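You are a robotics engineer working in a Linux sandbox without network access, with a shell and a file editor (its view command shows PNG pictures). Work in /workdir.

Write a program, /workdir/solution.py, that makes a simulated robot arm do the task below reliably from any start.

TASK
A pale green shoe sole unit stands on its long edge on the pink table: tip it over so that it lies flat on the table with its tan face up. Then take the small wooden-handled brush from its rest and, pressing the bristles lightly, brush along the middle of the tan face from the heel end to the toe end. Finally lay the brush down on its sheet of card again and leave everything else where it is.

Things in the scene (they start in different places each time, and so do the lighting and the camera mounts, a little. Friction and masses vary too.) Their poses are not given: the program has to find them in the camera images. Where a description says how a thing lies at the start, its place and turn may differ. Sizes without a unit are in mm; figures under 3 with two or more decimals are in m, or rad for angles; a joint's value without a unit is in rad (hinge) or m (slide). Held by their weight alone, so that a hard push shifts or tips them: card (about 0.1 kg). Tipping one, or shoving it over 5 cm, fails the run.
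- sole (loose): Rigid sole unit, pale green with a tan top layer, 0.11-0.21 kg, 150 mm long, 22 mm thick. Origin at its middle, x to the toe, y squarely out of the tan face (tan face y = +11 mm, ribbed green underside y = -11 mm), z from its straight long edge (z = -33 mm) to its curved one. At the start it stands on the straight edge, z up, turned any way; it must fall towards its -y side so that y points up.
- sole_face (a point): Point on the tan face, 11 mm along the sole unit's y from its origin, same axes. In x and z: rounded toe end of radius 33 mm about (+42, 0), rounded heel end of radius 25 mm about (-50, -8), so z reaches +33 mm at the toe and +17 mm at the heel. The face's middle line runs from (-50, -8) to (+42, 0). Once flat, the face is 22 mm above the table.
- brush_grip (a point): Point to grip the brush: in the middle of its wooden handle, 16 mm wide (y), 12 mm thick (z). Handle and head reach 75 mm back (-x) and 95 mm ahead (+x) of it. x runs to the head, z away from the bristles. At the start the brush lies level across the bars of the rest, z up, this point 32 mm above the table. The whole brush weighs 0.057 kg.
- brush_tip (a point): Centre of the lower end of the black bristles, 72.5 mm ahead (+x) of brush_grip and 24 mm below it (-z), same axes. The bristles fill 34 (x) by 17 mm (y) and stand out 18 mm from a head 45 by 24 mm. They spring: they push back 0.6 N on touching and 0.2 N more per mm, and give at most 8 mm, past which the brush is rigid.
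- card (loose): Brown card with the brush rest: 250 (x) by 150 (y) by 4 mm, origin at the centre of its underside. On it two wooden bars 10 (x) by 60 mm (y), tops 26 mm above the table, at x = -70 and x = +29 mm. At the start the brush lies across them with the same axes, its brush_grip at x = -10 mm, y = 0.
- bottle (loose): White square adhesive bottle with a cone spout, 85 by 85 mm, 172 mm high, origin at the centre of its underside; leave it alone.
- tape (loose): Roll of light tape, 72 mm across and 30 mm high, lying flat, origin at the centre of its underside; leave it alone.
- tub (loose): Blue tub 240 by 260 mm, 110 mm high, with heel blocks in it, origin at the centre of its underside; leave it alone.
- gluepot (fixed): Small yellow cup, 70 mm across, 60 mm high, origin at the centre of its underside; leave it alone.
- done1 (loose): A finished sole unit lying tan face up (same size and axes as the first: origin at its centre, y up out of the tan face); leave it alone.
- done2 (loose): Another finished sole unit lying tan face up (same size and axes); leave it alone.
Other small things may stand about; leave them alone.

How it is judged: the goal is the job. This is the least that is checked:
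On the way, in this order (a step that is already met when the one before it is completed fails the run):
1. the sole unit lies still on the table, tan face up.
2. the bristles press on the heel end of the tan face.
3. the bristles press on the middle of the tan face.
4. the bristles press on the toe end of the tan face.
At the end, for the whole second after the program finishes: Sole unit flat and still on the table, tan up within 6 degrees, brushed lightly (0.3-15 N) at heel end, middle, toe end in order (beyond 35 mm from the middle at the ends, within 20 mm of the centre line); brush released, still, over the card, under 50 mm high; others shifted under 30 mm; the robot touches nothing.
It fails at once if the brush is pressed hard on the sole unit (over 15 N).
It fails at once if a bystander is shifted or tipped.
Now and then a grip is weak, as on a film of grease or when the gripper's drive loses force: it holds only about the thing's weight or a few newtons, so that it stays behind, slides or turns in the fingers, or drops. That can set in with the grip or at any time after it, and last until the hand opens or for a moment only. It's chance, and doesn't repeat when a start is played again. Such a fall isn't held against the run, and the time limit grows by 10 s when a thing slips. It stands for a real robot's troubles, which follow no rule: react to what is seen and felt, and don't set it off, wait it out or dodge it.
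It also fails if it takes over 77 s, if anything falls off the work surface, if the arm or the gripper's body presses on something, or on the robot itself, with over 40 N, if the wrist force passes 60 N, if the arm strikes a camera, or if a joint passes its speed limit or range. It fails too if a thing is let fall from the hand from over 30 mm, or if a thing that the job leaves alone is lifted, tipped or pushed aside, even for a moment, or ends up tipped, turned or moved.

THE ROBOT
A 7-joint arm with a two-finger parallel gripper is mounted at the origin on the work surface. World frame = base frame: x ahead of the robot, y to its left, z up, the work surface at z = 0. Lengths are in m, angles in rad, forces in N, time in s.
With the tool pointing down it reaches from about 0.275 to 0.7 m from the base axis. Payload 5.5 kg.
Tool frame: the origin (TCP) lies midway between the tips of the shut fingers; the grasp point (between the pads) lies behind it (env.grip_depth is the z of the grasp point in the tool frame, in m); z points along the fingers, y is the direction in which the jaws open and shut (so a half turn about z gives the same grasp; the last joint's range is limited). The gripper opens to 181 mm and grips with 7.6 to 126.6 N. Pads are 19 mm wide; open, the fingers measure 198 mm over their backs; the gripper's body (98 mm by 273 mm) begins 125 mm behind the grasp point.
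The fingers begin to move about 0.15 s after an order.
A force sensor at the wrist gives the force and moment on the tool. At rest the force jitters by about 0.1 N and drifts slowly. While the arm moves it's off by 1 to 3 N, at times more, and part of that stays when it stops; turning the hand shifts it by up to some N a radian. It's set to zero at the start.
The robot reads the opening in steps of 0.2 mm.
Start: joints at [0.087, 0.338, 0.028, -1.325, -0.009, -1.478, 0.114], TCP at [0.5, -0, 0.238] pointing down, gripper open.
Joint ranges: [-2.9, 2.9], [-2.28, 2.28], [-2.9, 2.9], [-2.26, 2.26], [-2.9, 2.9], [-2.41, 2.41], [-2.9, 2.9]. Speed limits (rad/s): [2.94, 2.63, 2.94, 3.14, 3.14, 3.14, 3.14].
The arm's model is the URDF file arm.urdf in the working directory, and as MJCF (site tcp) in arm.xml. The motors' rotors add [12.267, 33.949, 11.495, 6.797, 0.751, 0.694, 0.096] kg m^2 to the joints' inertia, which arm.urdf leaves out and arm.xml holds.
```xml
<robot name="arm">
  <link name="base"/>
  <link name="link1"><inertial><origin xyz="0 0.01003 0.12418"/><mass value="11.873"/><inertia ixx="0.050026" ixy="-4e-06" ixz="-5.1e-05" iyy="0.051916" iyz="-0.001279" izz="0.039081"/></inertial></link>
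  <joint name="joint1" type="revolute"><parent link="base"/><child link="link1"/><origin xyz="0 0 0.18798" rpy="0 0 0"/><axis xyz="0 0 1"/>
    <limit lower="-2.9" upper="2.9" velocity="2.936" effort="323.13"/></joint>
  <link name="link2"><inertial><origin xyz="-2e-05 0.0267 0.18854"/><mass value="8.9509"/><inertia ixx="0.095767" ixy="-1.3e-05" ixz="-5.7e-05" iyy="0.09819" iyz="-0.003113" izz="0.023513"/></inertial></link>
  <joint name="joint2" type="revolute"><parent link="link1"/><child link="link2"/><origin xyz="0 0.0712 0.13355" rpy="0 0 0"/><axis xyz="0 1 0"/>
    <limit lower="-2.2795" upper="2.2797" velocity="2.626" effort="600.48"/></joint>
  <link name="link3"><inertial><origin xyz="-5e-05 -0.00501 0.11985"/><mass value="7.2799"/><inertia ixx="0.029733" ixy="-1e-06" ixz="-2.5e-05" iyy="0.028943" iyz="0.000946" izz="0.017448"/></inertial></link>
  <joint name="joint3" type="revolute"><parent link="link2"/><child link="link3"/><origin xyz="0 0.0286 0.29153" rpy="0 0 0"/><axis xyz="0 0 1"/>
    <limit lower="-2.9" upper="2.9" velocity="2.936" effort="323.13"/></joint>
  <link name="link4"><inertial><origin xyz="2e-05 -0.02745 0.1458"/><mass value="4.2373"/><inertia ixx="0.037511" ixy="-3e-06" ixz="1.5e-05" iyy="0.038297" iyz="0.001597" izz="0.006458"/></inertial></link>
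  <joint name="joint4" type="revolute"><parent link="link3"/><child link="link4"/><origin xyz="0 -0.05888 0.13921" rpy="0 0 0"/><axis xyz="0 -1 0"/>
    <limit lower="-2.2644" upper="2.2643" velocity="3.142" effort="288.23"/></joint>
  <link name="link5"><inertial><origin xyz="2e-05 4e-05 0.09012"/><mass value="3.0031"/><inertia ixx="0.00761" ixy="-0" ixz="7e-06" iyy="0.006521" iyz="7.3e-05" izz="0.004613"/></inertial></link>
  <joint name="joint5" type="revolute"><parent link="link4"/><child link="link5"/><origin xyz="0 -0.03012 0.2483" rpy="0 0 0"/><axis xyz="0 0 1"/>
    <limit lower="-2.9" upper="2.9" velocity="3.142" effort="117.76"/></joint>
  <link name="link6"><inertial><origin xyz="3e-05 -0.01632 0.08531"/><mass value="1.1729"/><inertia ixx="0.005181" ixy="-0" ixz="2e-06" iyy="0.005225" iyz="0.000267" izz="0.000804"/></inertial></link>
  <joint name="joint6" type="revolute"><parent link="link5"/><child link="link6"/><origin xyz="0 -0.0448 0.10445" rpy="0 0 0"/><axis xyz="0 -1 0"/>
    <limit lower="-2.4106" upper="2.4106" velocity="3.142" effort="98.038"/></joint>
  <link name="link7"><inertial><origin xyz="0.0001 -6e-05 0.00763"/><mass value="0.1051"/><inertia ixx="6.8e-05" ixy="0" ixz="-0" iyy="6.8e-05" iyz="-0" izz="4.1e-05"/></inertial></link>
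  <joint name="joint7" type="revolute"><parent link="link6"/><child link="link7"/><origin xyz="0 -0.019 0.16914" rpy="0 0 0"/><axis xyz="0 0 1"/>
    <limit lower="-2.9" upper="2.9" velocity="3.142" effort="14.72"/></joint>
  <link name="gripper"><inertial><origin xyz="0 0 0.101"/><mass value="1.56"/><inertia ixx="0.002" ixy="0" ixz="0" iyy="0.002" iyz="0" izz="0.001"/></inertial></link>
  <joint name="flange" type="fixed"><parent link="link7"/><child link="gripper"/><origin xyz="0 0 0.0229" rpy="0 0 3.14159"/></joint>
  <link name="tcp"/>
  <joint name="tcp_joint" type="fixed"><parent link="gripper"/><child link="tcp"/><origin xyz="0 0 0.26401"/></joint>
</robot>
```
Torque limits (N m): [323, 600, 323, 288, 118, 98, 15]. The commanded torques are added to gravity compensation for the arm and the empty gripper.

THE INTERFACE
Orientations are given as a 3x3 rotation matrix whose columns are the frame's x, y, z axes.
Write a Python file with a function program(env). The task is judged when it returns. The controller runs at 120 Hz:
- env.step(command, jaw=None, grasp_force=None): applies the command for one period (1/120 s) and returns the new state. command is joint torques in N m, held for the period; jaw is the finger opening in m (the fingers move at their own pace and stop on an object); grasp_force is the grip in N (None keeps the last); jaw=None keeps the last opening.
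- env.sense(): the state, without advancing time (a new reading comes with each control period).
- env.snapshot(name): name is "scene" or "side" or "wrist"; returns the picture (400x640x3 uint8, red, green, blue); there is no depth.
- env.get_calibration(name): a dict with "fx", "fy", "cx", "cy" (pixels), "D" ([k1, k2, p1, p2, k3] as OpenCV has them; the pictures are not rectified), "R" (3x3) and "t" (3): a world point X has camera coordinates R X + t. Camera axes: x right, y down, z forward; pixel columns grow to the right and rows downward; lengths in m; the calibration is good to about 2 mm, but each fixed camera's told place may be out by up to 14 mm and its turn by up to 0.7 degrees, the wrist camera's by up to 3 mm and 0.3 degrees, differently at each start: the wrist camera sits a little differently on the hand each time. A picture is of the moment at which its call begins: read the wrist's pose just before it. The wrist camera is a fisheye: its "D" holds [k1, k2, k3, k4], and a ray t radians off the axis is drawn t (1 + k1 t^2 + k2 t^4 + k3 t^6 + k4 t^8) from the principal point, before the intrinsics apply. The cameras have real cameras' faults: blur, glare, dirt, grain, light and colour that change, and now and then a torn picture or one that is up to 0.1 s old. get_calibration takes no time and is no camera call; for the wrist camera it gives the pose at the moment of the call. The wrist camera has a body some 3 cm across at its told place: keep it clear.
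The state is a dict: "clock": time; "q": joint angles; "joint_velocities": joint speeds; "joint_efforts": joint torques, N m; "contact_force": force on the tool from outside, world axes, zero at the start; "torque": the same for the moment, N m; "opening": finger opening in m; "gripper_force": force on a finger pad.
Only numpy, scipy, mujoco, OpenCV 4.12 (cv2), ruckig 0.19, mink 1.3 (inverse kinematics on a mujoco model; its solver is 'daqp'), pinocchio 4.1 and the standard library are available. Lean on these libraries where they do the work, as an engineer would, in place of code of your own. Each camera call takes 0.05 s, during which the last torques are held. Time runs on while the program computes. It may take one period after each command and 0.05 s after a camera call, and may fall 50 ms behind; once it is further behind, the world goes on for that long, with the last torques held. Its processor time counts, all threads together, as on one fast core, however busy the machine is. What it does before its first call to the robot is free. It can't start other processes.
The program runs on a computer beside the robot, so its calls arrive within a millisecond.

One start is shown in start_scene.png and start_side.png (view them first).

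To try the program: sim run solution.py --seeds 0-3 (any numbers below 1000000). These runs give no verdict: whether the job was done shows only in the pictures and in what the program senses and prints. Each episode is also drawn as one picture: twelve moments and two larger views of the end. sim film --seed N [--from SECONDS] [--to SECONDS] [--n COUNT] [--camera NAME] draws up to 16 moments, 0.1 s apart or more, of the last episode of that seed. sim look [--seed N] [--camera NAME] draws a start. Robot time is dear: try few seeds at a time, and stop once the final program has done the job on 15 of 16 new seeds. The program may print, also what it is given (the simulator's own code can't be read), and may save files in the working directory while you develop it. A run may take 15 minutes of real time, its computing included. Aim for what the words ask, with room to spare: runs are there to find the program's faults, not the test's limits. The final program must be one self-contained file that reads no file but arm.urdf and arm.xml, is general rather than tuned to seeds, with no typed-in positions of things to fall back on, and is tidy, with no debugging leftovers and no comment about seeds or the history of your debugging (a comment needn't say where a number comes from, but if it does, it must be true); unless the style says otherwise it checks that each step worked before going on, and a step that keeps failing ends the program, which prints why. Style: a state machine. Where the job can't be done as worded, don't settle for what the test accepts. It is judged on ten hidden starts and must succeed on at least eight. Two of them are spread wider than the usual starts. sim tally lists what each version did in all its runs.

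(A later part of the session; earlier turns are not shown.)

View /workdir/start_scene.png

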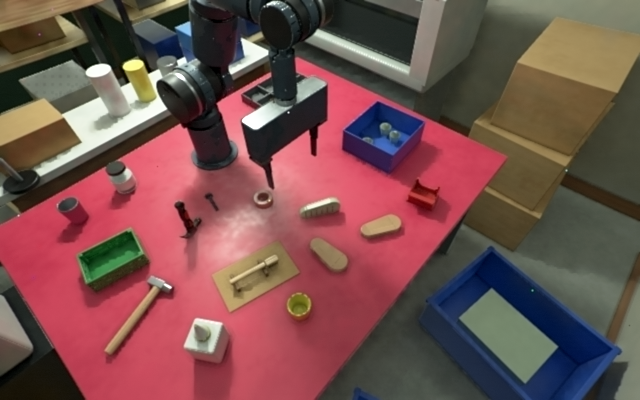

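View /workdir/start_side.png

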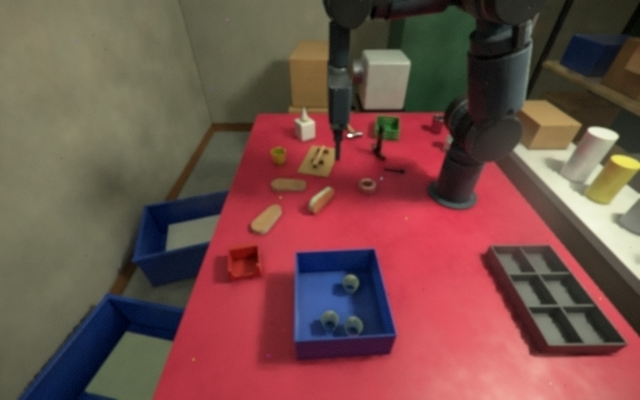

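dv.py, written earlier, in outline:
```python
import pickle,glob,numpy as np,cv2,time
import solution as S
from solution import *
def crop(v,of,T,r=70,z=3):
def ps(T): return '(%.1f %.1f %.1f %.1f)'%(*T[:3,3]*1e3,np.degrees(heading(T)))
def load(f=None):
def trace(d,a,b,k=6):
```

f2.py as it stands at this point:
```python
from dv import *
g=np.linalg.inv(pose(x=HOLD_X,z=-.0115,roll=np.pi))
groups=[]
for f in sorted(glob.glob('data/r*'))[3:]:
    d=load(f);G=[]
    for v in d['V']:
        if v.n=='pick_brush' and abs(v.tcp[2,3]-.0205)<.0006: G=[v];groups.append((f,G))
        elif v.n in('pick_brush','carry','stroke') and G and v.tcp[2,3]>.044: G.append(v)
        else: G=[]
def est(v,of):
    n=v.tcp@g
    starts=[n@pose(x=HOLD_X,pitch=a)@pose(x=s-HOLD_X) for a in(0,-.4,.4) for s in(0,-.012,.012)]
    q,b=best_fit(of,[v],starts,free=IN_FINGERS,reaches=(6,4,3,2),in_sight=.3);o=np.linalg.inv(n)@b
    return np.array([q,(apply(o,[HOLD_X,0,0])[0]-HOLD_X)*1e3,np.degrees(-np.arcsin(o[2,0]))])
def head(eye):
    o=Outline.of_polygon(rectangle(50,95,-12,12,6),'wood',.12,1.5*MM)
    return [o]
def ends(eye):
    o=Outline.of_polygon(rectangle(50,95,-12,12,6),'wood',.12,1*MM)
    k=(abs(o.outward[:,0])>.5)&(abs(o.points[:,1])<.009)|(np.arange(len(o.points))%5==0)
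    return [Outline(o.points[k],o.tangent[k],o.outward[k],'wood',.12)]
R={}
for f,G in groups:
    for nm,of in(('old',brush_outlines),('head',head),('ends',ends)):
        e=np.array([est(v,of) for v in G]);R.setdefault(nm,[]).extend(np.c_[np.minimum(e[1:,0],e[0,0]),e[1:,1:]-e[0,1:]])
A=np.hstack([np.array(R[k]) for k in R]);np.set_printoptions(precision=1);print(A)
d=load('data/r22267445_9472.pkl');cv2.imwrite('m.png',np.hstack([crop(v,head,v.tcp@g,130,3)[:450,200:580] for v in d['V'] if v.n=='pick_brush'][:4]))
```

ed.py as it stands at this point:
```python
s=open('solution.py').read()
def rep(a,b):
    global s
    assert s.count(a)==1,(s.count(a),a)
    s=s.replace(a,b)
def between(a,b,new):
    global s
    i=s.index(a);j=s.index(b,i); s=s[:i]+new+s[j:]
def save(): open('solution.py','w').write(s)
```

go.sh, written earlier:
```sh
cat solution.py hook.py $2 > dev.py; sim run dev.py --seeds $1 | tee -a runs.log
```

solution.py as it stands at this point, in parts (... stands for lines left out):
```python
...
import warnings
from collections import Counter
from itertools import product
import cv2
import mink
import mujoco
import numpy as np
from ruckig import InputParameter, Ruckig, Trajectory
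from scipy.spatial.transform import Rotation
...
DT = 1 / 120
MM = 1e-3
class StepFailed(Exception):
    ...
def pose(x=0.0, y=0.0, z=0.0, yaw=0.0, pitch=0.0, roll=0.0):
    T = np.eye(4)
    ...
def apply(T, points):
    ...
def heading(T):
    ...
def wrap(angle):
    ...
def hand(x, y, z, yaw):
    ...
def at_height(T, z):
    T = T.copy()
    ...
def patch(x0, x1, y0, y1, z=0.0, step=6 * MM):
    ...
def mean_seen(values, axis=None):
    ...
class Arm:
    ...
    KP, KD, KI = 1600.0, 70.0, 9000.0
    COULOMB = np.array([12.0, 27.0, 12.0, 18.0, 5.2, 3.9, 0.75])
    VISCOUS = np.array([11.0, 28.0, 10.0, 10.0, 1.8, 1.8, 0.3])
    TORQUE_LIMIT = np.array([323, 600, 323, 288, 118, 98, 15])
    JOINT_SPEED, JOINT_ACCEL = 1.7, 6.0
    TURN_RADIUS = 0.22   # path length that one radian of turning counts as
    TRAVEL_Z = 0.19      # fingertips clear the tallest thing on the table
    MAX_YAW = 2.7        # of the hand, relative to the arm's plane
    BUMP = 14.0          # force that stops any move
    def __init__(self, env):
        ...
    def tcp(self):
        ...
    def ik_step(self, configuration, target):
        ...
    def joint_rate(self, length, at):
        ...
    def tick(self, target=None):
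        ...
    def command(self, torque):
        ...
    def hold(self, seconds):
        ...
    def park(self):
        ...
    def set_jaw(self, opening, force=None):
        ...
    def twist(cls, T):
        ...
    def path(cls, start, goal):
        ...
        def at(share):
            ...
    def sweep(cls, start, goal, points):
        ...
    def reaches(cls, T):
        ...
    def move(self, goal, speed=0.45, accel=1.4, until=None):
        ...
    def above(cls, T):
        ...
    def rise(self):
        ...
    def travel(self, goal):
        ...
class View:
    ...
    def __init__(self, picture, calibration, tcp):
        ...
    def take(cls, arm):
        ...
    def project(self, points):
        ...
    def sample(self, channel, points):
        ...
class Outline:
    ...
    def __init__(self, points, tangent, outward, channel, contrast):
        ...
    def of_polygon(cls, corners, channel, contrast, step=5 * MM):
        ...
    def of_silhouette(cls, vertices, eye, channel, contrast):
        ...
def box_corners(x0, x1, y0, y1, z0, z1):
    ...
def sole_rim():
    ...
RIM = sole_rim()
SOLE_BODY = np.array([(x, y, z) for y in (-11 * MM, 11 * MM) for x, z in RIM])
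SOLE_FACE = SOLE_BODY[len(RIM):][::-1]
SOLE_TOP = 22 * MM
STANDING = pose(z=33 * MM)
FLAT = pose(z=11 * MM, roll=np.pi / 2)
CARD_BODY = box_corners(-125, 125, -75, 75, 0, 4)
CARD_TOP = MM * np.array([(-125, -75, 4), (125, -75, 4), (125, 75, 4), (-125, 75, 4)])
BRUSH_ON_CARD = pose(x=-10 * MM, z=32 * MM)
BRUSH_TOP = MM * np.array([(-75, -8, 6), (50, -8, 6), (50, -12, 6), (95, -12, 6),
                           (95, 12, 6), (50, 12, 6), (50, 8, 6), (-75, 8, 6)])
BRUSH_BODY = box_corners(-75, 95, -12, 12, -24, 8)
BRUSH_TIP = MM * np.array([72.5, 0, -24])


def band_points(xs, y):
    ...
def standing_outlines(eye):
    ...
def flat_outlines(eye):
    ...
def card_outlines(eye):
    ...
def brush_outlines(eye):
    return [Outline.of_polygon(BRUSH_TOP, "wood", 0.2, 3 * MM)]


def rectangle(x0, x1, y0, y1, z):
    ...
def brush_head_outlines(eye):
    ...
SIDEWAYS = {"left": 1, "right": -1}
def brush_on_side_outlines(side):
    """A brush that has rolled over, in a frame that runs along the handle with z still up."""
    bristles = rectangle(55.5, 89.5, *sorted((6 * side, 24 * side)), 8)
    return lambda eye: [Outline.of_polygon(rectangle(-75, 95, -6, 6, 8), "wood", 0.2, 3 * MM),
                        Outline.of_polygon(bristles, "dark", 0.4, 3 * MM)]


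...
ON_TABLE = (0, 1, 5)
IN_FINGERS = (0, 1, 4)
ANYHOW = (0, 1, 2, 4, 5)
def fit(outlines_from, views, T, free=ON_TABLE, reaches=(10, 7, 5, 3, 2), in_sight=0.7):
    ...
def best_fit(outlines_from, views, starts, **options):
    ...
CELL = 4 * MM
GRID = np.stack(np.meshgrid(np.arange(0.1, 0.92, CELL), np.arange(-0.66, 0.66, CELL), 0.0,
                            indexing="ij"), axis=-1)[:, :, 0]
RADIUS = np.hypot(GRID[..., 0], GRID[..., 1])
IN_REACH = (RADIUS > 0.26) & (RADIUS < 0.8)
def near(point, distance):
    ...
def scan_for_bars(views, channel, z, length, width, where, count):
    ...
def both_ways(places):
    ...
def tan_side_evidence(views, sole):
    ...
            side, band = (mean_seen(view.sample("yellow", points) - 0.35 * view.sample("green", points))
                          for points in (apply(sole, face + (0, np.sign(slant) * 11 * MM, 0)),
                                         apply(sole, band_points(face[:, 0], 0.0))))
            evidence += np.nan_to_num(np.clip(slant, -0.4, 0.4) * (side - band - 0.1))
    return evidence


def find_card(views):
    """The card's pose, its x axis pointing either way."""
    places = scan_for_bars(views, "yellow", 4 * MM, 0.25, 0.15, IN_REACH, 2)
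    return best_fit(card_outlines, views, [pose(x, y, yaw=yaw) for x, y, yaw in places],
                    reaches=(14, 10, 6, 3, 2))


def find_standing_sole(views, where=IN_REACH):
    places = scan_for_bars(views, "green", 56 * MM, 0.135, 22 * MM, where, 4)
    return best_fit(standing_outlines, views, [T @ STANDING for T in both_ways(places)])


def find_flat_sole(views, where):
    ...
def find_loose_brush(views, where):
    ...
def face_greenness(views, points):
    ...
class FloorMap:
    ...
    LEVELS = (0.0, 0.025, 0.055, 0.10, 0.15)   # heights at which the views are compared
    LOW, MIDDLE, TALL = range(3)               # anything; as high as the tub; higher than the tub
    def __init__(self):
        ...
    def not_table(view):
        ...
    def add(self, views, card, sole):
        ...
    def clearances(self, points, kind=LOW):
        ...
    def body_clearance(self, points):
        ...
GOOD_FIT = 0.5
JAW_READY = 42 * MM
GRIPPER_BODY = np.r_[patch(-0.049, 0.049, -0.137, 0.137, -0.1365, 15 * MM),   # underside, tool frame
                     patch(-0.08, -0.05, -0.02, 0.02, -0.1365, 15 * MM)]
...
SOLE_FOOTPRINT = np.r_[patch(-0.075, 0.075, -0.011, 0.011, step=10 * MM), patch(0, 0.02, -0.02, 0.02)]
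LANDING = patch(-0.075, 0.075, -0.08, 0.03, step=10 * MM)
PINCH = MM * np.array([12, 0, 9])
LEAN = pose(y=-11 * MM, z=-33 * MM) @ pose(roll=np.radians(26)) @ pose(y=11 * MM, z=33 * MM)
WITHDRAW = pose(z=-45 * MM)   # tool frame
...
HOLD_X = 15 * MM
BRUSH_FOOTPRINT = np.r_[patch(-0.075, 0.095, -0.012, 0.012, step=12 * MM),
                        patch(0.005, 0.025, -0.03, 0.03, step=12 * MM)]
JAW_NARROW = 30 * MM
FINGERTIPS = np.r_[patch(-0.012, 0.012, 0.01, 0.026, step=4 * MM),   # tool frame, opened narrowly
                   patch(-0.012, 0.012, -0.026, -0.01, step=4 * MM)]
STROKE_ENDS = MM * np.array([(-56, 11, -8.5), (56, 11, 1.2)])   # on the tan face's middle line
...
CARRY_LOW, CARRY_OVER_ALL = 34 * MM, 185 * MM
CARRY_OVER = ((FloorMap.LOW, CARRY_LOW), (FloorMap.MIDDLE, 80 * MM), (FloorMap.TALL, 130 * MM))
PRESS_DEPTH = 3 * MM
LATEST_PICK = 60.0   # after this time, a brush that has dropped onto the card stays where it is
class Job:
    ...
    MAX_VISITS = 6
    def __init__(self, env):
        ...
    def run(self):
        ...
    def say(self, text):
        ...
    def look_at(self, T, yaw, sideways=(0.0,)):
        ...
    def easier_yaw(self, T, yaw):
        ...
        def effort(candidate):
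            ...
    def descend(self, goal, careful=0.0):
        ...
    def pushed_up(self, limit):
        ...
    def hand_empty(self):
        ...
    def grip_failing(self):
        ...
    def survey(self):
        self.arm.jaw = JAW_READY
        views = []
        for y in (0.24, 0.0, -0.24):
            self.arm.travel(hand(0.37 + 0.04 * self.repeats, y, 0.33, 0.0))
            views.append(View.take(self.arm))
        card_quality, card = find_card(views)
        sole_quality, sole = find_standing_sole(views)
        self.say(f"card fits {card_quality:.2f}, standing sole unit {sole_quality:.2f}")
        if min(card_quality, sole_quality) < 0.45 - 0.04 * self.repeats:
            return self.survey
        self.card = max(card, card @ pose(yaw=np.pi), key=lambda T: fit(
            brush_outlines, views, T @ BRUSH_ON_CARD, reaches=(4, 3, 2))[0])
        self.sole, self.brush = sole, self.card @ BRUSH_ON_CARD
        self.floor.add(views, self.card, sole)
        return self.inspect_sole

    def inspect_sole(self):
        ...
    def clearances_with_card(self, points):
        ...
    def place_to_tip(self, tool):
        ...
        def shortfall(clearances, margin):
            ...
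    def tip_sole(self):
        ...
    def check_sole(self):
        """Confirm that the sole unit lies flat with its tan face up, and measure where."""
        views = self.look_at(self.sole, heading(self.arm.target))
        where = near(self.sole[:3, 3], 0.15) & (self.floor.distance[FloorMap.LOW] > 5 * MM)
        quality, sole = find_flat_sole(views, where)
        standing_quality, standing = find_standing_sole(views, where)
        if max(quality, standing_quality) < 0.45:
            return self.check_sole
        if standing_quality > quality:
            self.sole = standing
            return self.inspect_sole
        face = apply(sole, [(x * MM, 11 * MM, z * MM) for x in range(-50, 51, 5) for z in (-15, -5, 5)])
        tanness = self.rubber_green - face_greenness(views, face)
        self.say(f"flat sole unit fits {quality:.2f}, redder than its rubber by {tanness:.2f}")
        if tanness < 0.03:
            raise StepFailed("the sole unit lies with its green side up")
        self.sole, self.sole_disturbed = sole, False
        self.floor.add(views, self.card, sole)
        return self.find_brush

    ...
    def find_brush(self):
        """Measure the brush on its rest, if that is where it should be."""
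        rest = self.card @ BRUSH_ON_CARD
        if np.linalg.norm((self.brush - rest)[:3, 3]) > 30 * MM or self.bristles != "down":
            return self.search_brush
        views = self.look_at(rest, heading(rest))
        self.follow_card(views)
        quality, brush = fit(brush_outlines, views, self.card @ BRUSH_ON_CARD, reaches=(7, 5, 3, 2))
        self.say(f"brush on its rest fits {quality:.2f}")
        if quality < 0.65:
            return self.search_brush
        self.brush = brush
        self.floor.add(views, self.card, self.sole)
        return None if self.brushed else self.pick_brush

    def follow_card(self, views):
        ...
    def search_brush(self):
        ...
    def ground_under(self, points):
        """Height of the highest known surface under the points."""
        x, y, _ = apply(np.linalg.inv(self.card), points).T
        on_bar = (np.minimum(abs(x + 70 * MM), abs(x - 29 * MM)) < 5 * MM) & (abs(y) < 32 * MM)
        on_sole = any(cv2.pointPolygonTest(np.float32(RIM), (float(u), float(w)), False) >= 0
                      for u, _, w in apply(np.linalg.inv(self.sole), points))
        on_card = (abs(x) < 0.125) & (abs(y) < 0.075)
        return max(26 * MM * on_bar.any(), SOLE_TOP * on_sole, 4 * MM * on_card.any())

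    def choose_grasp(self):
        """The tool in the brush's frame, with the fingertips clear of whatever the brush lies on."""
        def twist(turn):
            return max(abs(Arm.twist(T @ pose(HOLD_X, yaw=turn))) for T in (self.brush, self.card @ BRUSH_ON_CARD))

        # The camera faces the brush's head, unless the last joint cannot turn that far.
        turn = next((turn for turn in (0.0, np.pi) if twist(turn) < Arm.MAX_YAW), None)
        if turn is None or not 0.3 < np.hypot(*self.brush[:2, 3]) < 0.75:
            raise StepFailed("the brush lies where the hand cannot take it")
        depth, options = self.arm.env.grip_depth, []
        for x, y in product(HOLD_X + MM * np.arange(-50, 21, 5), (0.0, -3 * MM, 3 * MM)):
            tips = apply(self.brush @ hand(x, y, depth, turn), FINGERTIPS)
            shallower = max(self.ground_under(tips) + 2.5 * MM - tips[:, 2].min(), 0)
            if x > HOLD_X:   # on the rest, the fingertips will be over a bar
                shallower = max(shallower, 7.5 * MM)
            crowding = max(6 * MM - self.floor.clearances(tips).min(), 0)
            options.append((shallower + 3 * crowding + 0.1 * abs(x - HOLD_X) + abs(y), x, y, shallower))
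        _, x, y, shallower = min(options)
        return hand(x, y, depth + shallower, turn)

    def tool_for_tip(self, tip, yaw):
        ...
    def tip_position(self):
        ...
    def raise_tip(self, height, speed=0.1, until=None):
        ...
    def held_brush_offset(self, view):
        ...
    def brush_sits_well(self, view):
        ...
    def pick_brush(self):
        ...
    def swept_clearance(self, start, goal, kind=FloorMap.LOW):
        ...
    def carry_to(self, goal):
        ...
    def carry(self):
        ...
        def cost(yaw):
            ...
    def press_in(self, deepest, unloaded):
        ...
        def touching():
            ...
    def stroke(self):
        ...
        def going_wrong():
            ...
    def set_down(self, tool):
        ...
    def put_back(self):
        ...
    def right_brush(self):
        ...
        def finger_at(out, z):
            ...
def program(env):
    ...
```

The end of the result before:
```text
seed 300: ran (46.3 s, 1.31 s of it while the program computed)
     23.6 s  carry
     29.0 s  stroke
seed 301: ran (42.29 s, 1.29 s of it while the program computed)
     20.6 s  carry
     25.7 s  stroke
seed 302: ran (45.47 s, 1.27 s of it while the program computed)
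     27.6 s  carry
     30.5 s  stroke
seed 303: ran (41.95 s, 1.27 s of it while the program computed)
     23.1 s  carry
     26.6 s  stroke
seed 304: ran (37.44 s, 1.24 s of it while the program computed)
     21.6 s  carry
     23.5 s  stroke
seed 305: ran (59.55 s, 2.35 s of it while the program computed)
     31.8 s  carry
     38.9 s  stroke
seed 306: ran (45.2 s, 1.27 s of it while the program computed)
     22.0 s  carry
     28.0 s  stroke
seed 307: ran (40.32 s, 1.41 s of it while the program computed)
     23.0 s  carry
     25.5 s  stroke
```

```bash
cd /workdir; sh go.sh 305 | grep -e fits -e fail -e done -e ^seed; cat > f2.py <<'E'
from dv import *
for f in sorted(glob.glob('data/r*'))[3:]:
    d=load(f);S=[s for s in d['S'] if s[1]=='pick_brush']
    if not S: continue
    c=S[0][3];W=d['V'][:3];F=[v for v in d['V'] if v.n=='find_brush'][:1];o=[]
    for k in (.2,.12,.08):
        of=lambda e:[Outline.of_polygon(BRUSH_TOP,'wood',k,3*MM)]
        o+=[fit(of,V,T@BRUSH_ON_CARD,reaches=r)[0] for V,r in((W,(4,3,2)),(F,(7,5,3,2))) for T in(c,c@pose(yaw=np.pi))]+[fit(of,F,c@pose(y=.05)@BRUSH_ON_CARD,reaches=(7,5,3,2))[0],0]
    print(f[-12:],' '.join('%.2f'%x if x else '|' for x in o))
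E
python3 f2.py
```

```text
seed 305: ran (51.84 s, 2.0 s of it while the program computed)
      4.8 s  card fits 0.81, standing sole unit 0.52
      7.4 s  fits 0.75, turned round 0.45, tan side -0.011
     15.9 s  flat sole unit fits 0.94, redder than its rubber by 0.27
     17.4 s  brush on its rest fits 0.56
     20.1 s  loose brush fits 0.56, bristles down
     24.2 s  held brush fits 0.63, slid -0.1 mm, droops +1 deg
     31.3 s  held brush fits 0.93, slid +1.6 mm, droops -2 deg
     38.1 s  held brush fits 0.88, slid +1.2 mm, droops -1 deg
     47.6 s  brush on its rest fits 0.54
     50.3 s  loose brush fits 0.53, bristles down
     50.3 s  done
seed 305 drawn, picture: /workdir/pics/film_37_305.png
22034986.pkl 0.88 0.58 0.78 0.49 0.40 | 0.90 0.59 0.82 0.52 0.42 | 0.90 0.59 0.82 0.58 0.46 |
22080844.pkl 0.83 0.56 0.90 0.56 0.37 | 0.84 0.57 0.91 0.58 0.39 | 0.84 0.57 0.92 0.60 0.41 |
22117645.pkl 0.86 0.55 0.91 0.56 0.36 | 0.88 0.57 0.92 0.58 0.37 | 0.88 0.58 0.92 0.58 0.39 |
197_1304.pkl 0.68 0.52 0.73 0.55 0.36 | 0.71 0.57 0.74 0.51 0.38 | 0.72 0.58 0.74 0.51 0.41 |
202_2915.pkl 0.85 0.57 0.80 0.53 0.36 | 0.87 0.60 0.81 0.55 0.40 | 0.88 0.59 0.81 0.57 0.43 |
230_4546.pkl 0.74 0.52 0.75 0.52 0.35 | 0.81 0.55 0.81 0.59 0.36 | 0.84 0.54 0.83 0.57 0.38 |
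234_5252.pkl 0.72 0.53 0.85 0.56 0.37 | 0.77 0.52 0.85 0.53 0.40 | 0.78 0.50 0.85 0.57 0.46 |
052_3296.pkl 0.83 0.52 0.80 0.47 0.36 | 0.85 0.52 0.81 0.49 0.37 | 0.85 0.52 0.81 0.49 0.38 |
053_3460.pkl 0.89 0.56 0.75 0.50 0.38 | 0.91 0.59 0.76 0.53 0.41 | 0.91 0.60 0.76 0.56 0.44 |
057_3019.pkl 0.84 0.53 0.93 0.58 0.36 | 0.85 0.55 0.93 0.58 0.37 | 0.85 0.55 0.93 0.58 0.39 |
060_3961.pkl 0.64 0.45 0.77 0.53 0.37 | 0.70 0.47 0.79 0.56 0.38 | 0.72 0.48 0.79 0.57 0.39 |
445_3019.pkl 0.84 0.53 0.94 0.57 0.35 | 0.85 0.55 0.94 0.58 0.36 | 0.85 0.55 0.94 0.58 0.38 |
454_3961.pkl 0.64 0.45 0.78 0.52 0.36 | 0.70 0.47 0.79 0.54 0.37 | 0.72 0.48 0.79 0.55 0.39 |
484_6173.pkl 0.74 0.52 0.93 0.56 0.36 | 0.75 0.50 0.93 0.56 0.38 | 0.75 0.50 0.93 0.57 0.41 |
507_9472.pkl 0.80 0.53 0.81 0.55 0.37 | 0.81 0.54 0.81 0.55 0.39 | 0.82 0.54 0.82 0.55 0.41 |
445_9472.pkl 0.80 0.53 0.81 0.55 0.37 | 0.81 0.54 0.81 0.55 0.39 | 0.82 0.54 0.81 0.55 0.42 |
454_3019.pkl 0.84 0.54 0.94 0.58 0.35 | 0.85 0.55 0.94 0.58 0.37 | 0.85 0.55 0.94 0.59 0.38 |
940_1365.pkl 0.78 0.49 0.85 0.58 0.36 | 0.84 0.53 0.86 0.56 0.39 | 0.85 0.54 0.86 0.55 0.42 |
940_1671.pkl 0.85 0.57 0.90 0.55 0.34 | 0.86 0.59 0.90 0.57 0.36 | 0.86 0.59 0.90 0.58 0.38 |
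940_3026.pkl 0.75 0.48 0.69 0.53 0.38 | 0.77 0.50 0.70 0.54 0.41 | 0.77 0.49 0.70 0.54 0.44 |
940_5264.pkl 0.69 0.50 0.85 0.55 0.36 | 0.74 0.50 0.85 0.57 0.37 | 0.75 0.52 0.86 0.57 0.39 |
196_3264.pkl 0.84 0.56 0.90 0.55 0.35 | 0.85 0.55 0.91 0.56 0.37 | 0.86 0.55 0.91 0.56 0.40 |
315_2345.pkl 0.75 0.46 0.79 0.52 0.38 | 0.78 0.48 0.80 0.52 0.42 | 0.78 0.48 0.80 0.52 0.46 |
118_5611.pkl 0.61 0.50 0.56 0.47 0.36 | 0.65 0.56 0.62 0.39 0.37 | 0.66 0.58 0.63 0.54 0.37 |
```

```bash
cd /workdir; python3 - <<'E'
from ed import *
rep('Outline.of_polygon(BRUSH_TOP, "wood", 0.2, 3 * MM)','Outline.of_polygon(BRUSH_TOP, "wood", 0.12, 3 * MM)')
rep('rectangle(-75, 95, -6, 6, 8), "wood", 0.2,','rectangle(-75, 95, -6, 6, 8), "wood", 0.12,')
rep("if quality < 0.65:","if quality < 0.6:")
between("def find_card(views)","def find_standing_sole",'''def rest_likeness(views, card):
    """How well the brush and the two bars, which are redder than the card, bear out a card pose."""
    bars = MM * np.array([(x, side * y, 26) for x in BARS_X for side in (-1, 1) for y in range(16, 28, 2)])
    redness = -mean_seen([view.sample("green", apply(card, bars)) for view in views])
    return fit(brush_outlines, views, card @ BRUSH_ON_CARD, reaches=(4, 3, 2))[0] + np.nan_to_num(redness)


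def find_card(views):
    places = scan_for_bars(views, "yellow", 4 * MM, 0.25, 0.15, IN_REACH, 2)
    quality, card = best_fit(card_outlines, views, [pose(x, y, yaw=yaw) for x, y, yaw in places],
                             reaches=(14, 10, 6, 3, 2))
    return quality, max(card, card @ pose(yaw=np.pi), key=lambda T: rest_likeness(views, T))


''')
between("        self.card = max(card,","        self.floor.add(views, self.card, sole)\n        return self.inspect_sole","        self.card, self.sole, self.brush = card, sole, card @ BRUSH_ON_CARD\n")
rep("BRUSH_ON_CARD = ","BARS_X = (-70, 29)   # mm\nBRUSH_ON_CARD = ")
rep("(np.minimum(abs(x + 70 * MM), abs(x - 29 * MM)) < 5 * MM)","(abs(x[:, None] / MM - BARS_X) < 5).any(axis=1)")
save()
E
cat > f2.py <<'E'
from dv import *
for f in sorted(glob.glob('data/r*'))[3:]:
    d=load(f);S=[s for s in d['S'] if s[1]=='pick_brush']
    if not S: continue
    c=S[0][3];W=d['V'][:3]
    a=[fit(brush_outlines,W,T@BRUSH_ON_CARD,reaches=(4,3,2))[0] for T in(c,c@pose(yaw=np.pi))]
    b=[rest_likeness(W,T) for T in(c,c@pose(yaw=np.pi))]
    V=[v for v in d['V'] if v.n=='search_brush'][:2];x=''
    if V:
        q,T,k=find_loose_brush(V,near([s[4] for s in d['S'] if s[1]=='search_brush'][0][:3,3],.12));x=(round(q,2),ps(T),k)
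    print('%.2f -> %.2f'%(a[0]-a[1],b[0]-b[1]),x)
E
python3 f2.py
```

```text
0.31 -> 0.39 
0.27 -> 0.33 
0.30 -> 0.36 
0.14 -> 0.21 
0.28 -> 0.34 
0.26 -> 0.33 
0.25 -> 0.28 
0.33 -> 0.42 (np.float64(0.95), '(549.5 -23.0 16.0 107.3)', 'down')
0.32 -> 0.38 (np.float64(0.91), '(569.9 -74.5 15.7 81.5)', 'down')
0.30 -> 0.43 (np.float64(0.83), '(458.9 -155.5 10.7 63.4)', 'right')
0.23 -> 0.26 (np.float64(0.78), '(475.8 -155.7 26.9 93.5)', 'down')
0.30 -> 0.43 (np.float64(0.81), '(470.2 -162.8 11.3 71.2)', 'right')
0.23 -> 0.26 (np.float64(0.77), '(589.5 162.1 22.5 138.0)', 'down')
0.25 -> 0.30 (np.float64(0.84), '(515.9 125.6 27.2 47.1)', 'down')
0.27 -> 0.37 (np.float64(0.86), '(493.5 -90.5 30.6 91.2)', 'down')
0.27 -> 0.37 (np.float64(0.86), '(492.2 -91.5 30.5 90.2)', 'down')
0.31 -> 0.43 (np.float64(0.84), '(456.5 -156.5 10.9 63.6)', 'right')
0.31 -> 0.33 
0.27 -> 0.36 
0.27 -> 0.34 
0.24 -> 0.32 
0.30 -> 0.37 
0.30 -> 0.33 
0.09 -> 0.12 (np.float64(0.7), '(540.6 80.9 28.6 91.0)', 'down')
```

```bash
cd /workdir; sed 's/for turn in (0.0, np.pi) if twist/for turn in (np.pi, 0.0) if twist/' solution.py > flip.py; sim run flip.py --seeds 310 | tail -22; python3 -m pyflakes solution.py 2>&1 | head -3; awk 'length>120' solution.py
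```

```text
      4.7 s  card fits 0.78, standing sole unit 0.75
      4.8 s  inspect_sole
      7.8 s  fits 0.88, turned round 0.54, tan side +0.022
      7.8 s  tip_sole
      7.8 s  tipping it 25 mm away, turned by 0 deg
     14.0 s  check_sole
     16.1 s  flat sole unit fits 0.85, redder than its rubber by 0.25
     16.1 s  find_brush
     17.8 s  brush on its rest fits 0.70
     17.8 s  pick_brush
     23.4 s  held brush fits 0.00, slid -0.0 mm, droops +0 deg
     23.4 s  carry
     26.0 s  held brush fits 0.00, slid -0.0 mm, droops -0 deg
     26.0 s  stroke
     32.6 s  held brush fits 0.00, slid +0.0 mm, droops +0 deg
     32.6 s  bristle tips at 18.2 mm; heel 1.6 N, middle 1.5 N, toe 1.6 N; sole unit moved 0 mm
     32.6 s  put_back
     37.4 s  find_brush
     40.9 s  brush on its rest fits 0.69
     40.9 s  done
seed 310 drawn, picture: /workdir/pics/film_38_310.png
1 run
```

```bash
cd /workdir; md5sum solution.py; sim run solution.py --seeds 1000-1015 > final2.log; grep -e ^seed.*ran -e peaks -e bristle -e fail -e drop -e giving -e done -e loose -e "right_" final2.log
```

```text
288b1c8a56456175170455f7f6bbd1d3  solution.py
seed 1000: ran (57.96 s, 1.77 s of it while the program computed)
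  peaks (forces smoothed over 0.04 s; joint_speed as a share of its limit): {'wrist_N': 2.67, 'joint_speed': 0.52}
     27.4 s  bristle tips at 18.5 mm; heel 1.7 N, middle 0.0 N, toe 0.0 N; sole unit moved 0 mm
     49.8 s  bristle tips at 18.3 mm; heel 1.5 N, middle 1.4 N, toe 1.4 N; sole unit moved 1 mm
     56.5 s  done
seed 1001: ran (55.23 s, 1.62 s of it while the program computed)
  peaks (forces smoothed over 0.04 s; joint_speed as a share of its limit): {'wrist_N': 10.75, 'joint_speed': 0.54}
     27.1 s  bristle tips at 18.7 mm; heel 1.5 N, middle 0.0 N, toe 0.0 N; sole unit moved 1 mm
     47.6 s  bristle tips at 18.3 mm; heel 1.5 N, middle 1.5 N, toe 1.6 N; sole unit moved 1 mm
     53.7 s  done
seed 1002: ran (44.94 s, 1.43 s of it while the program computed)
  peaks (forces smoothed over 0.04 s; joint_speed as a share of its limit): {'wrist_N': 2.86, 'joint_speed': 0.54}
     34.3 s  bristle tips at 18.4 mm; heel 1.6 N, middle 1.5 N, toe 1.5 N; sole unit moved 5 mm
     43.4 s  done
seed 1003: ran (40.57 s, 1.3 s of it while the program computed)
  peaks (forces smoothed over 0.04 s; joint_speed as a share of its limit): {'wrist_N': 3.11, 'joint_speed': 0.53}
     31.6 s  bristle tips at 17.9 mm; heel 1.6 N, middle 1.6 N, toe 1.5 N; sole unit moved 1 mm
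     39.1 s  done
seed 1004: ran (45.65 s, 1.26 s of it while the program computed)
  peaks (forces smoothed over 0.04 s; joint_speed as a share of its limit): {'wrist_N': 2.55, 'joint_speed': 0.54}
     22.4 s  the grip on the brush failed
     38.1 s  bristle tips at 18.4 mm; heel 1.6 N, middle 1.4 N, toe 1.3 N; sole unit moved 2 mm
     44.1 s  done
seed 1005: ran (41.0 s, 1.46 s of it while the program computed)
  peaks (forces smoothed over 0.04 s; joint_speed as a share of its limit): {'wrist_N': 2.57, 'joint_speed': 0.54}
     33.5 s  bristle tips at 18.5 mm; heel 1.6 N, middle 1.6 N, toe 1.5 N; sole unit moved 4 mm
     39.5 s  done
seed 1006: ran (41.05 s, 1.3 s of it while the program computed)
  peaks (forces smoothed over 0.04 s; joint_speed as a share of its limit): {'wrist_N': 2.47, 'joint_speed': 0.53}
     32.2 s  bristle tips at 18.8 mm; heel 1.5 N, middle 1.2 N, toe 1.3 N; sole unit moved 3 mm
     39.5 s  done
seed 1007: ran (40.42 s, 1.29 s of it while the program computed)
  peaks (forces smoothed over 0.04 s; joint_speed as a share of its limit): {'wrist_N': 2.51, 'joint_speed': 0.54}
     31.4 s  bristle tips at 18.8 mm; heel 1.4 N, middle 1.4 N, toe 1.4 N; sole unit moved 3 mm
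     38.9 s  done
seed 1008: ran (38.27 s, 1.32 s of it while the program computed)
  peaks (forces smoothed over 0.04 s; joint_speed as a share of its limit): {'wrist_N': 2.54, 'joint_speed': 0.49}
     30.4 s  bristle tips at 18.0 mm; heel 1.4 N, middle 1.1 N, toe 1.6 N; sole unit moved 1 mm
     36.8 s  done
seed 1009: ran (39.34 s, 1.42 s of it while the program computed)
  peaks (forces smoothed over 0.04 s; joint_speed as a share of its limit): {'wrist_N': 2.52, 'joint_speed': 0.5}
     31.9 s  bristle tips at 18.5 mm; heel 1.4 N, middle 1.3 N, toe 1.5 N; sole unit moved 3 mm
     37.8 s  done
seed 1010: ran (39.45 s, 1.38 s of it while the program computed)
  peaks (forces smoothed over 0.04 s; joint_speed as a share of its limit): {'wrist_N': 2.81, 'joint_speed': 0.5}
     31.2 s  bristle tips at 21.1 mm; heel 1.0 N, middle 1.1 N, toe 1.0 N; sole unit moved 1 mm
     37.9 s  done
seed 1011: ran (39.14 s, 1.44 s of it while the program computed)
  peaks (forces smoothed over 0.04 s; joint_speed as a share of its limit): {'wrist_N': 2.47, 'joint_speed': 0.52}
     31.0 s  bristle tips at 18.5 mm; heel 1.6 N, middle 1.5 N, toe 1.5 N; sole unit moved 1 mm
     37.6 s  done
seed 1012: ran (42.17 s, 1.35 s of it while the program computed)
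  peaks (forces smoothed over 0.04 s; joint_speed as a share of its limit): {'wrist_N': 2.5, 'joint_speed': 0.54}
     33.7 s  bristle tips at 17.9 mm; heel 1.4 N, middle 1.4 N, toe 1.6 N; sole unit moved 8 mm
     40.7 s  done
seed 1013: ran (39.68 s, 1.41 s of it while the program computed)
  peaks (forces smoothed over 0.04 s; joint_speed as a share of its limit): {'wrist_N': 2.51, 'joint_speed': 0.54}
     31.9 s  bristle tips at 18.3 mm; heel 1.5 N, middle 1.5 N, toe 1.7 N; sole unit moved 2 mm
     38.2 s  done
seed 1014: ran (39.03 s, 1.36 s of it while the program computed)
  peaks (forces smoothed over 0.04 s; joint_speed as a share of its limit): {'wrist_N': 7.79, 'joint_speed': 0.5}
     30.7 s  bristle tips at 18.5 mm; heel 1.5 N, middle 1.4 N, toe 1.5 N; sole unit moved 3 mm
     37.5 s  done
seed 1015: ran (40.66 s, 1.34 s of it while the program computed)
  peaks (forces smoothed over 0.04 s; joint_speed as a share of its limit): {'wrist_N': 2.5, 'joint_speed': 0.46}
     31.7 s  bristle tips at 17.3 mm; heel 1.8 N, middle 1.6 N, toe 1.9 N; sole unit moved 2 mm
     39.1 s  done
```

```bash
cd /workdir; for s in $(seq 1000 1015); do f=$(sim film --seed $s --n 2 --camera scene | awk '{print $2}'); cp $f data/se_$s.png; done; python3 -c "
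import cv2,numpy as np
R=[]
for s in range(1000,1016):
    a=cv2.imread(f'data/se_{s}.png');h,w=a.shape[:2];A,B=a[:,:w//2],a[:,w//2:];k=w/1200
    c=lambda x:x[int(120*k):int(400*k),int(110*k):int(450*k)]
    d=cv2.absdiff(cv2.GaussianBlur(A,(0,0),1),cv2.GaussianBlur(B,(0,0),1))
    R.append(cv2.resize(np.hstack([c(B),cv2.multiply(c(d),(3,3,3,0))]),(600,247)))
R+=[R[0]*0]*2
cv2.imwrite('m.png',np.vstack([np.hstack(R[i:i+3]) for i in range(0,18,3)]));print(a.shape)"; sed -n '/^seed 1001: ran/,/done/p;/^seed 1014: ran/,/done/p' final2.log; sim tally | tail -8
```

View /workdir/m.png

```text
(450, 1200, 3)
seed 1001: ran (55.23 s, 1.62 s of it while the program computed)
  peaks (forces smoothed over 0.04 s; joint_speed as a share of its limit): {'wrist_N': 10.75, 'joint_speed': 0.54}
  printed:
      0.0 s  survey
      4.7 s  card fits 0.83, standing sole unit 0.75
      4.8 s  inspect_sole
      8.1 s  fits 0.82, turned round 0.52, tan side +0.023
      8.1 s  tip_sole
      8.1 s  tipping it 0 mm away, turned by 0 deg
     13.8 s  check_sole
     15.9 s  flat sole unit fits 0.88, redder than its rubber by 0.30
     15.9 s  find_brush
     17.2 s  brush on its rest fits 0.75
     17.2 s  pick_brush
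     21.2 s  held brush fits 0.74, slid -1.0 mm, droops +8 deg
     21.2 s  carry
     23.0 s  held brush fits 0.83, slid -0.0 mm, droops +0 deg
     23.0 s  stroke
     27.1 s  held brush fits 0.83, slid +0.0 mm, droops +8 deg
     27.1 s  bristle tips at 18.7 mm; heel 1.5 N, middle 0.0 N, toe 0.0 N; sole unit moved 1 mm
     27.1 s  put_back
     31.4 s  check_sole
     33.8 s  flat sole unit fits 0.92, redder than its rubber by 0.29
     33.8 s  find_brush
     35.2 s  brush on its rest fits 0.77
     35.2 s  pick_brush
     39.1 s  held brush fits 0.74, slid -0.9 mm, droops +9 deg
     39.1 s  carry
     41.0 s  held brush fits 0.84, slid +0.1 mm, droops +0 deg
     41.0 s  stroke
     47.6 s  held brush fits 0.83, slid +0.3 mm, droops +0 deg
     47.6 s  bristle tips at 18.3 mm; heel 1.5 N, middle 1.5 N, toe 1.6 N; sole unit moved 1 mm
     47.6 s  put_back
     51.8 s  find_brush
     53.7 s  brush on its rest fits 0.76
     53.7 s  done
seed 1014: ran (39.03 s, 1.36 s of it while the program computed)
  peaks (forces smoothed over 0.04 s; joint_speed as a share of its limit): {'wrist_N': 7.79, 'joint_speed': 0.5}
  printed:
      0.0 s  survey
      4.8 s  card fits 0.79, standing sole unit 0.77
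      4.8 s  inspect_sole
      7.6 s  fits 0.83, turned round 0.59, tan side +0.083
      7.6 s  tip_sole
      7.6 s  tipping it 0 mm away, turned by 0 deg
     13.2 s  check_sole
     15.3 s  flat sole unit fits 0.92, redder than its rubber by 0.31
     15.3 s  find_brush
     16.9 s  brush on its rest fits 0.95
     16.9 s  pick_brush
     20.8 s  held brush fits 0.93, slid -0.6 mm, droops +4 deg
     20.8 s  carry
     24.0 s  held brush fits 0.96, slid +0.7 mm, droops -1 deg
     24.0 s  stroke
     30.7 s  held brush fits 0.92, slid +0.4 mm, droops -0 deg
     30.7 s  bristle tips at 18.5 mm; heel 1.5 N, middle 1.4 N, toe 1.5 N; sole unit moved 3 mm
     30.7 s  put_back
     35.6 s  find_brush
     37.5 s  brush on its rest fits 0.95
     37.5 s  done
version 9, dev.py: 4 runs, on seeds 100-103; peak wrist force 9 N, highest fall 26 mm, largest shift of a thing to be left alone 0 mm
version 10, dev.py: 4 runs, on seeds 101-102,104-105; peak wrist force 3 N, highest fall 17 mm, largest shift of a thing to be left alone 0 mm
version 11, dev.py: 2 runs, on seeds 101,104; peak wrist force 4 N, highest fall 16 mm, largest shift of a thing to be left alone 0 mm
version 12, dev.py: 6 runs, on seeds 200-205; peak wrist force 3 N, highest fall 11 mm, largest shift of a thing to be left alone 0 mm
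version 13, solution.py: 8 runs, on seeds 300-307; peak wrist force 3 N, highest fall 11 mm, largest shift of a thing to be left alone 0 mm
version 14, dev.py: 1 runs, on seeds 305; peak wrist force 3 N, highest fall 7 mm, largest shift of a thing to be left alone 0 mm
version 15, flip.py: 1 runs, on seeds 310; peak wrist force 2 N, highest fall 8 mm, largest shift of a thing to be left alone 0 mm
version 16, solution.py as it stands: 16 runs, on seeds 1000-1015; peak wrist force 11 N, highest fall 10 mm, largest shift of a thing to be left alone 0 mm
```

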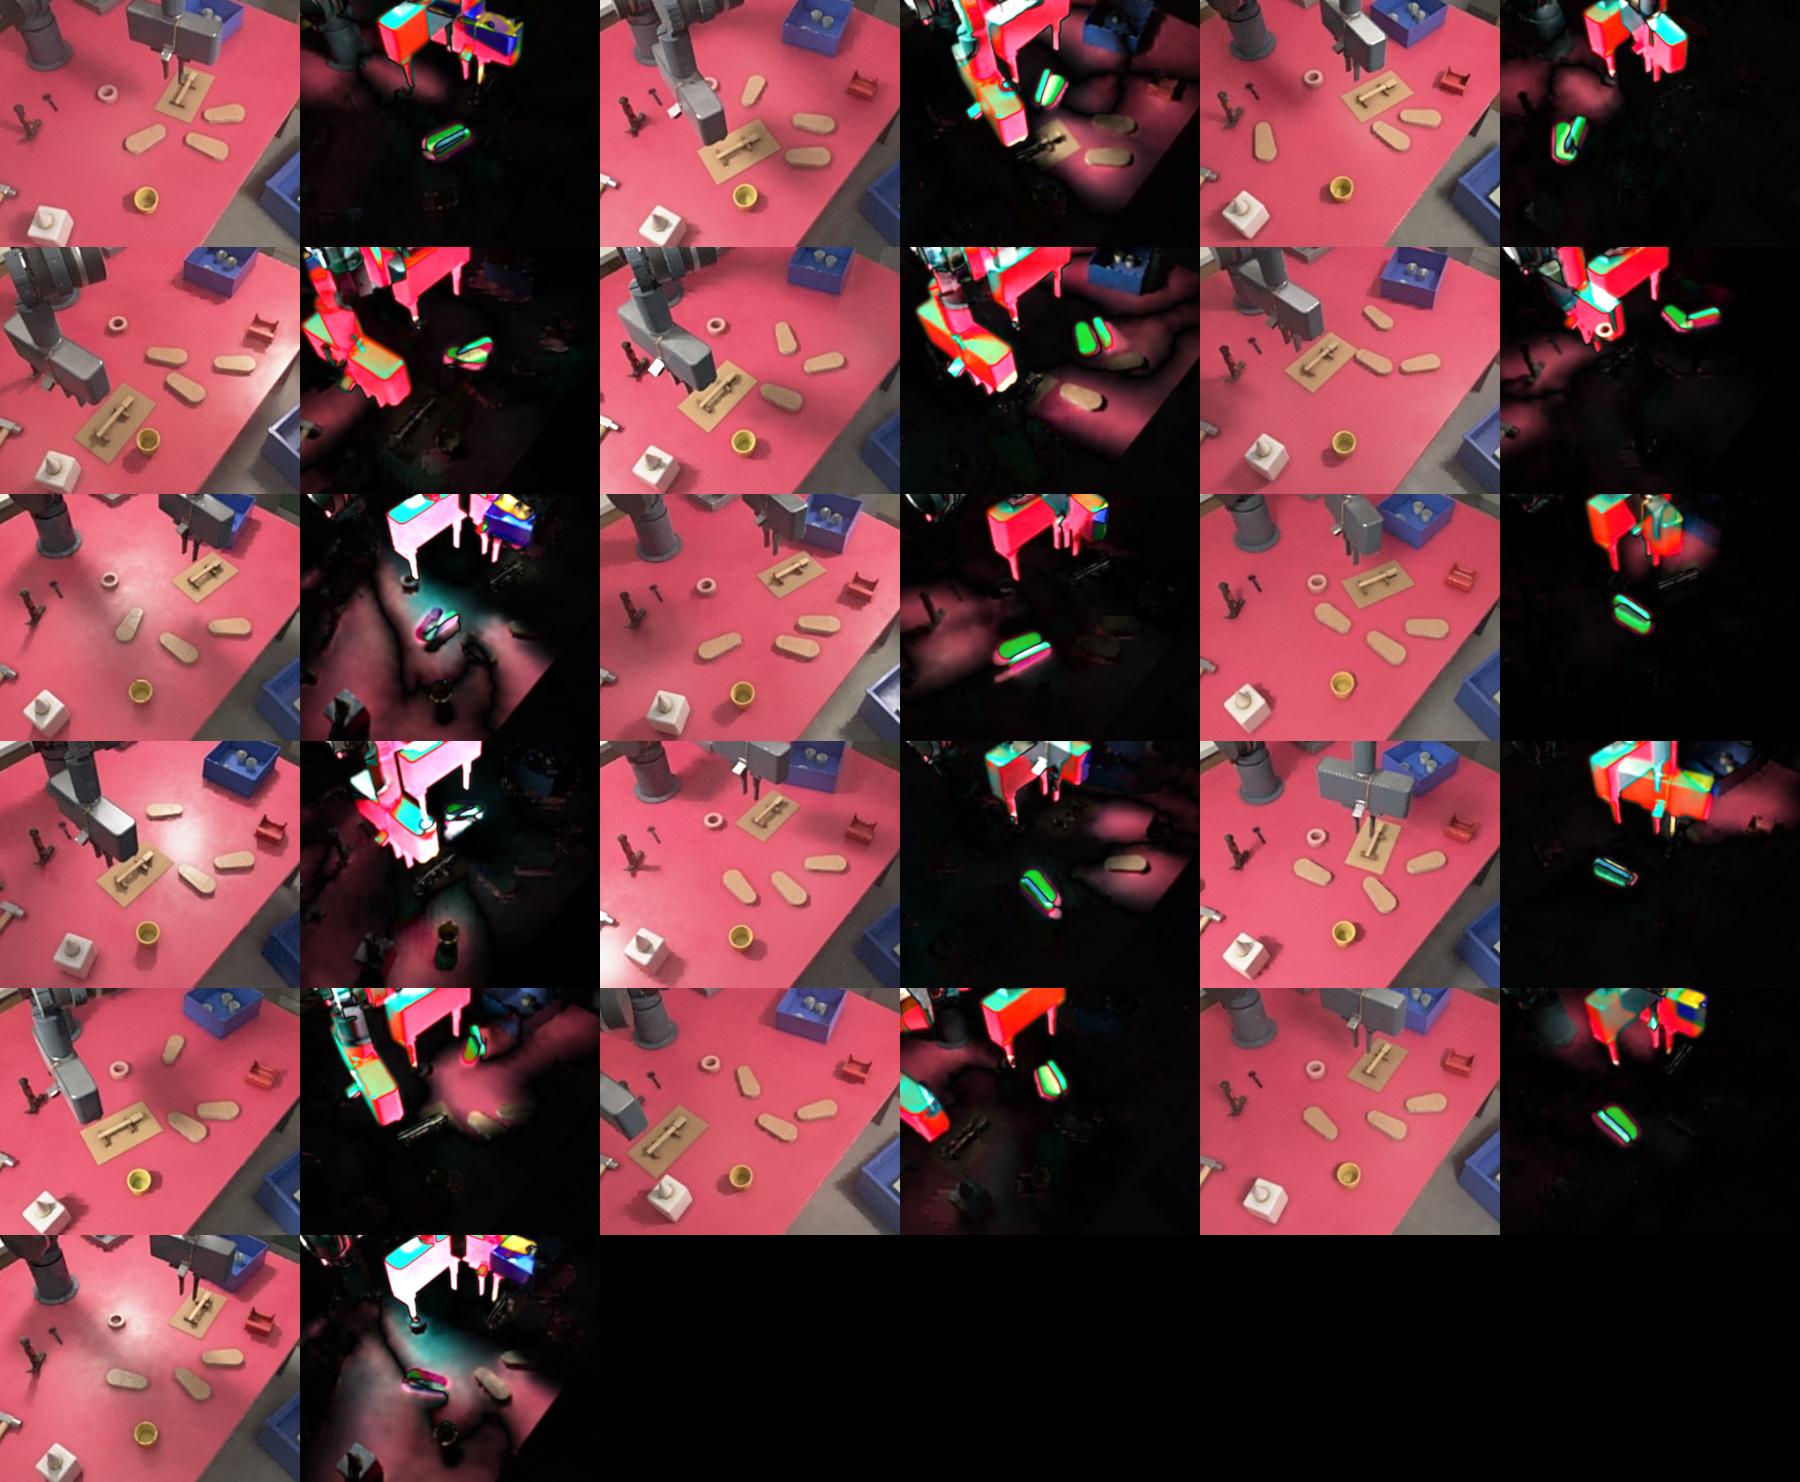

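```bash
cd /workdir; sim tally; mkdir -p dev; mv probe.py dev.py flip.py hook.py drop.py dv.py ed.py f.py f2.py mm.py go.sh tipsim*.py rollsim.py m.png m2.png *.log data looks dev/; rm -rf __pycache__; md5sum solution.py; ls; grep -n -i -e seed -e "open(" -e pickle solution.py
```

```text
versions 1-4: 4 runs
version 5, dev.py: 1 runs, on seeds 6; peak wrist force 16 N, highest fall 10 mm, largest shift of a thing to be left alone 0 mm
version 6, dev.py: 1 runs, on seeds 50; peak wrist force 8 N, highest fall 8 mm, largest shift of a thing to be left alone 0 mm
version 7, dev.py: 2 runs, on seeds 34,51; peak wrist force 37 N, highest fall 8 mm, largest shift of a thing to be left alone 0 mm
version 8, dev.py: 4 runs, on seeds 27,45,51,55; peak wrist force 3 N, highest fall 10 mm, largest shift of a thing to be left alone 0 mm
version 9, dev.py: 4 runs, on seeds 100-103; peak wrist force 9 N, highest fall 26 mm, largest shift of a thing to be left alone 0 mm
version 10, dev.py: 4 runs, on seeds 101-102,104-105; peak wrist force 3 N, highest fall 17 mm, largest shift of a thing to be left alone 0 mm
version 11, dev.py: 2 runs, on seeds 101,104; peak wrist force 4 N, highest fall 16 mm, largest shift of a thing to be left alone 0 mm
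version 12, dev.py: 6 runs, on seeds 200-205; peak wrist force 3 N, highest fall 11 mm, largest shift of a thing to be left alone 0 mm
version 13, solution.py: 8 runs, on seeds 300-307; peak wrist force 3 N, highest fall 11 mm, largest shift of a thing to be left alone 0 mm
version 14, dev.py: 1 runs, on seeds 305; peak wrist force 3 N, highest fall 7 mm, largest shift of a thing to be left alone 0 mm
version 15, flip.py: 1 runs, on seeds 310; peak wrist force 2 N, highest fall 8 mm, largest shift of a thing to be left alone 0 mm
version 16, solution.py as it stands: 16 runs, on seeds 1000-1015; peak wrist force 11 N, highest fall 10 mm, largest shift of a thing to be left alone 0 mm
288b1c8a56456175170455f7f6bbd1d3  solution.py
arm.urdf
arm.xml
dev
pics
solution.py
start_scene.png
start_side.png
```

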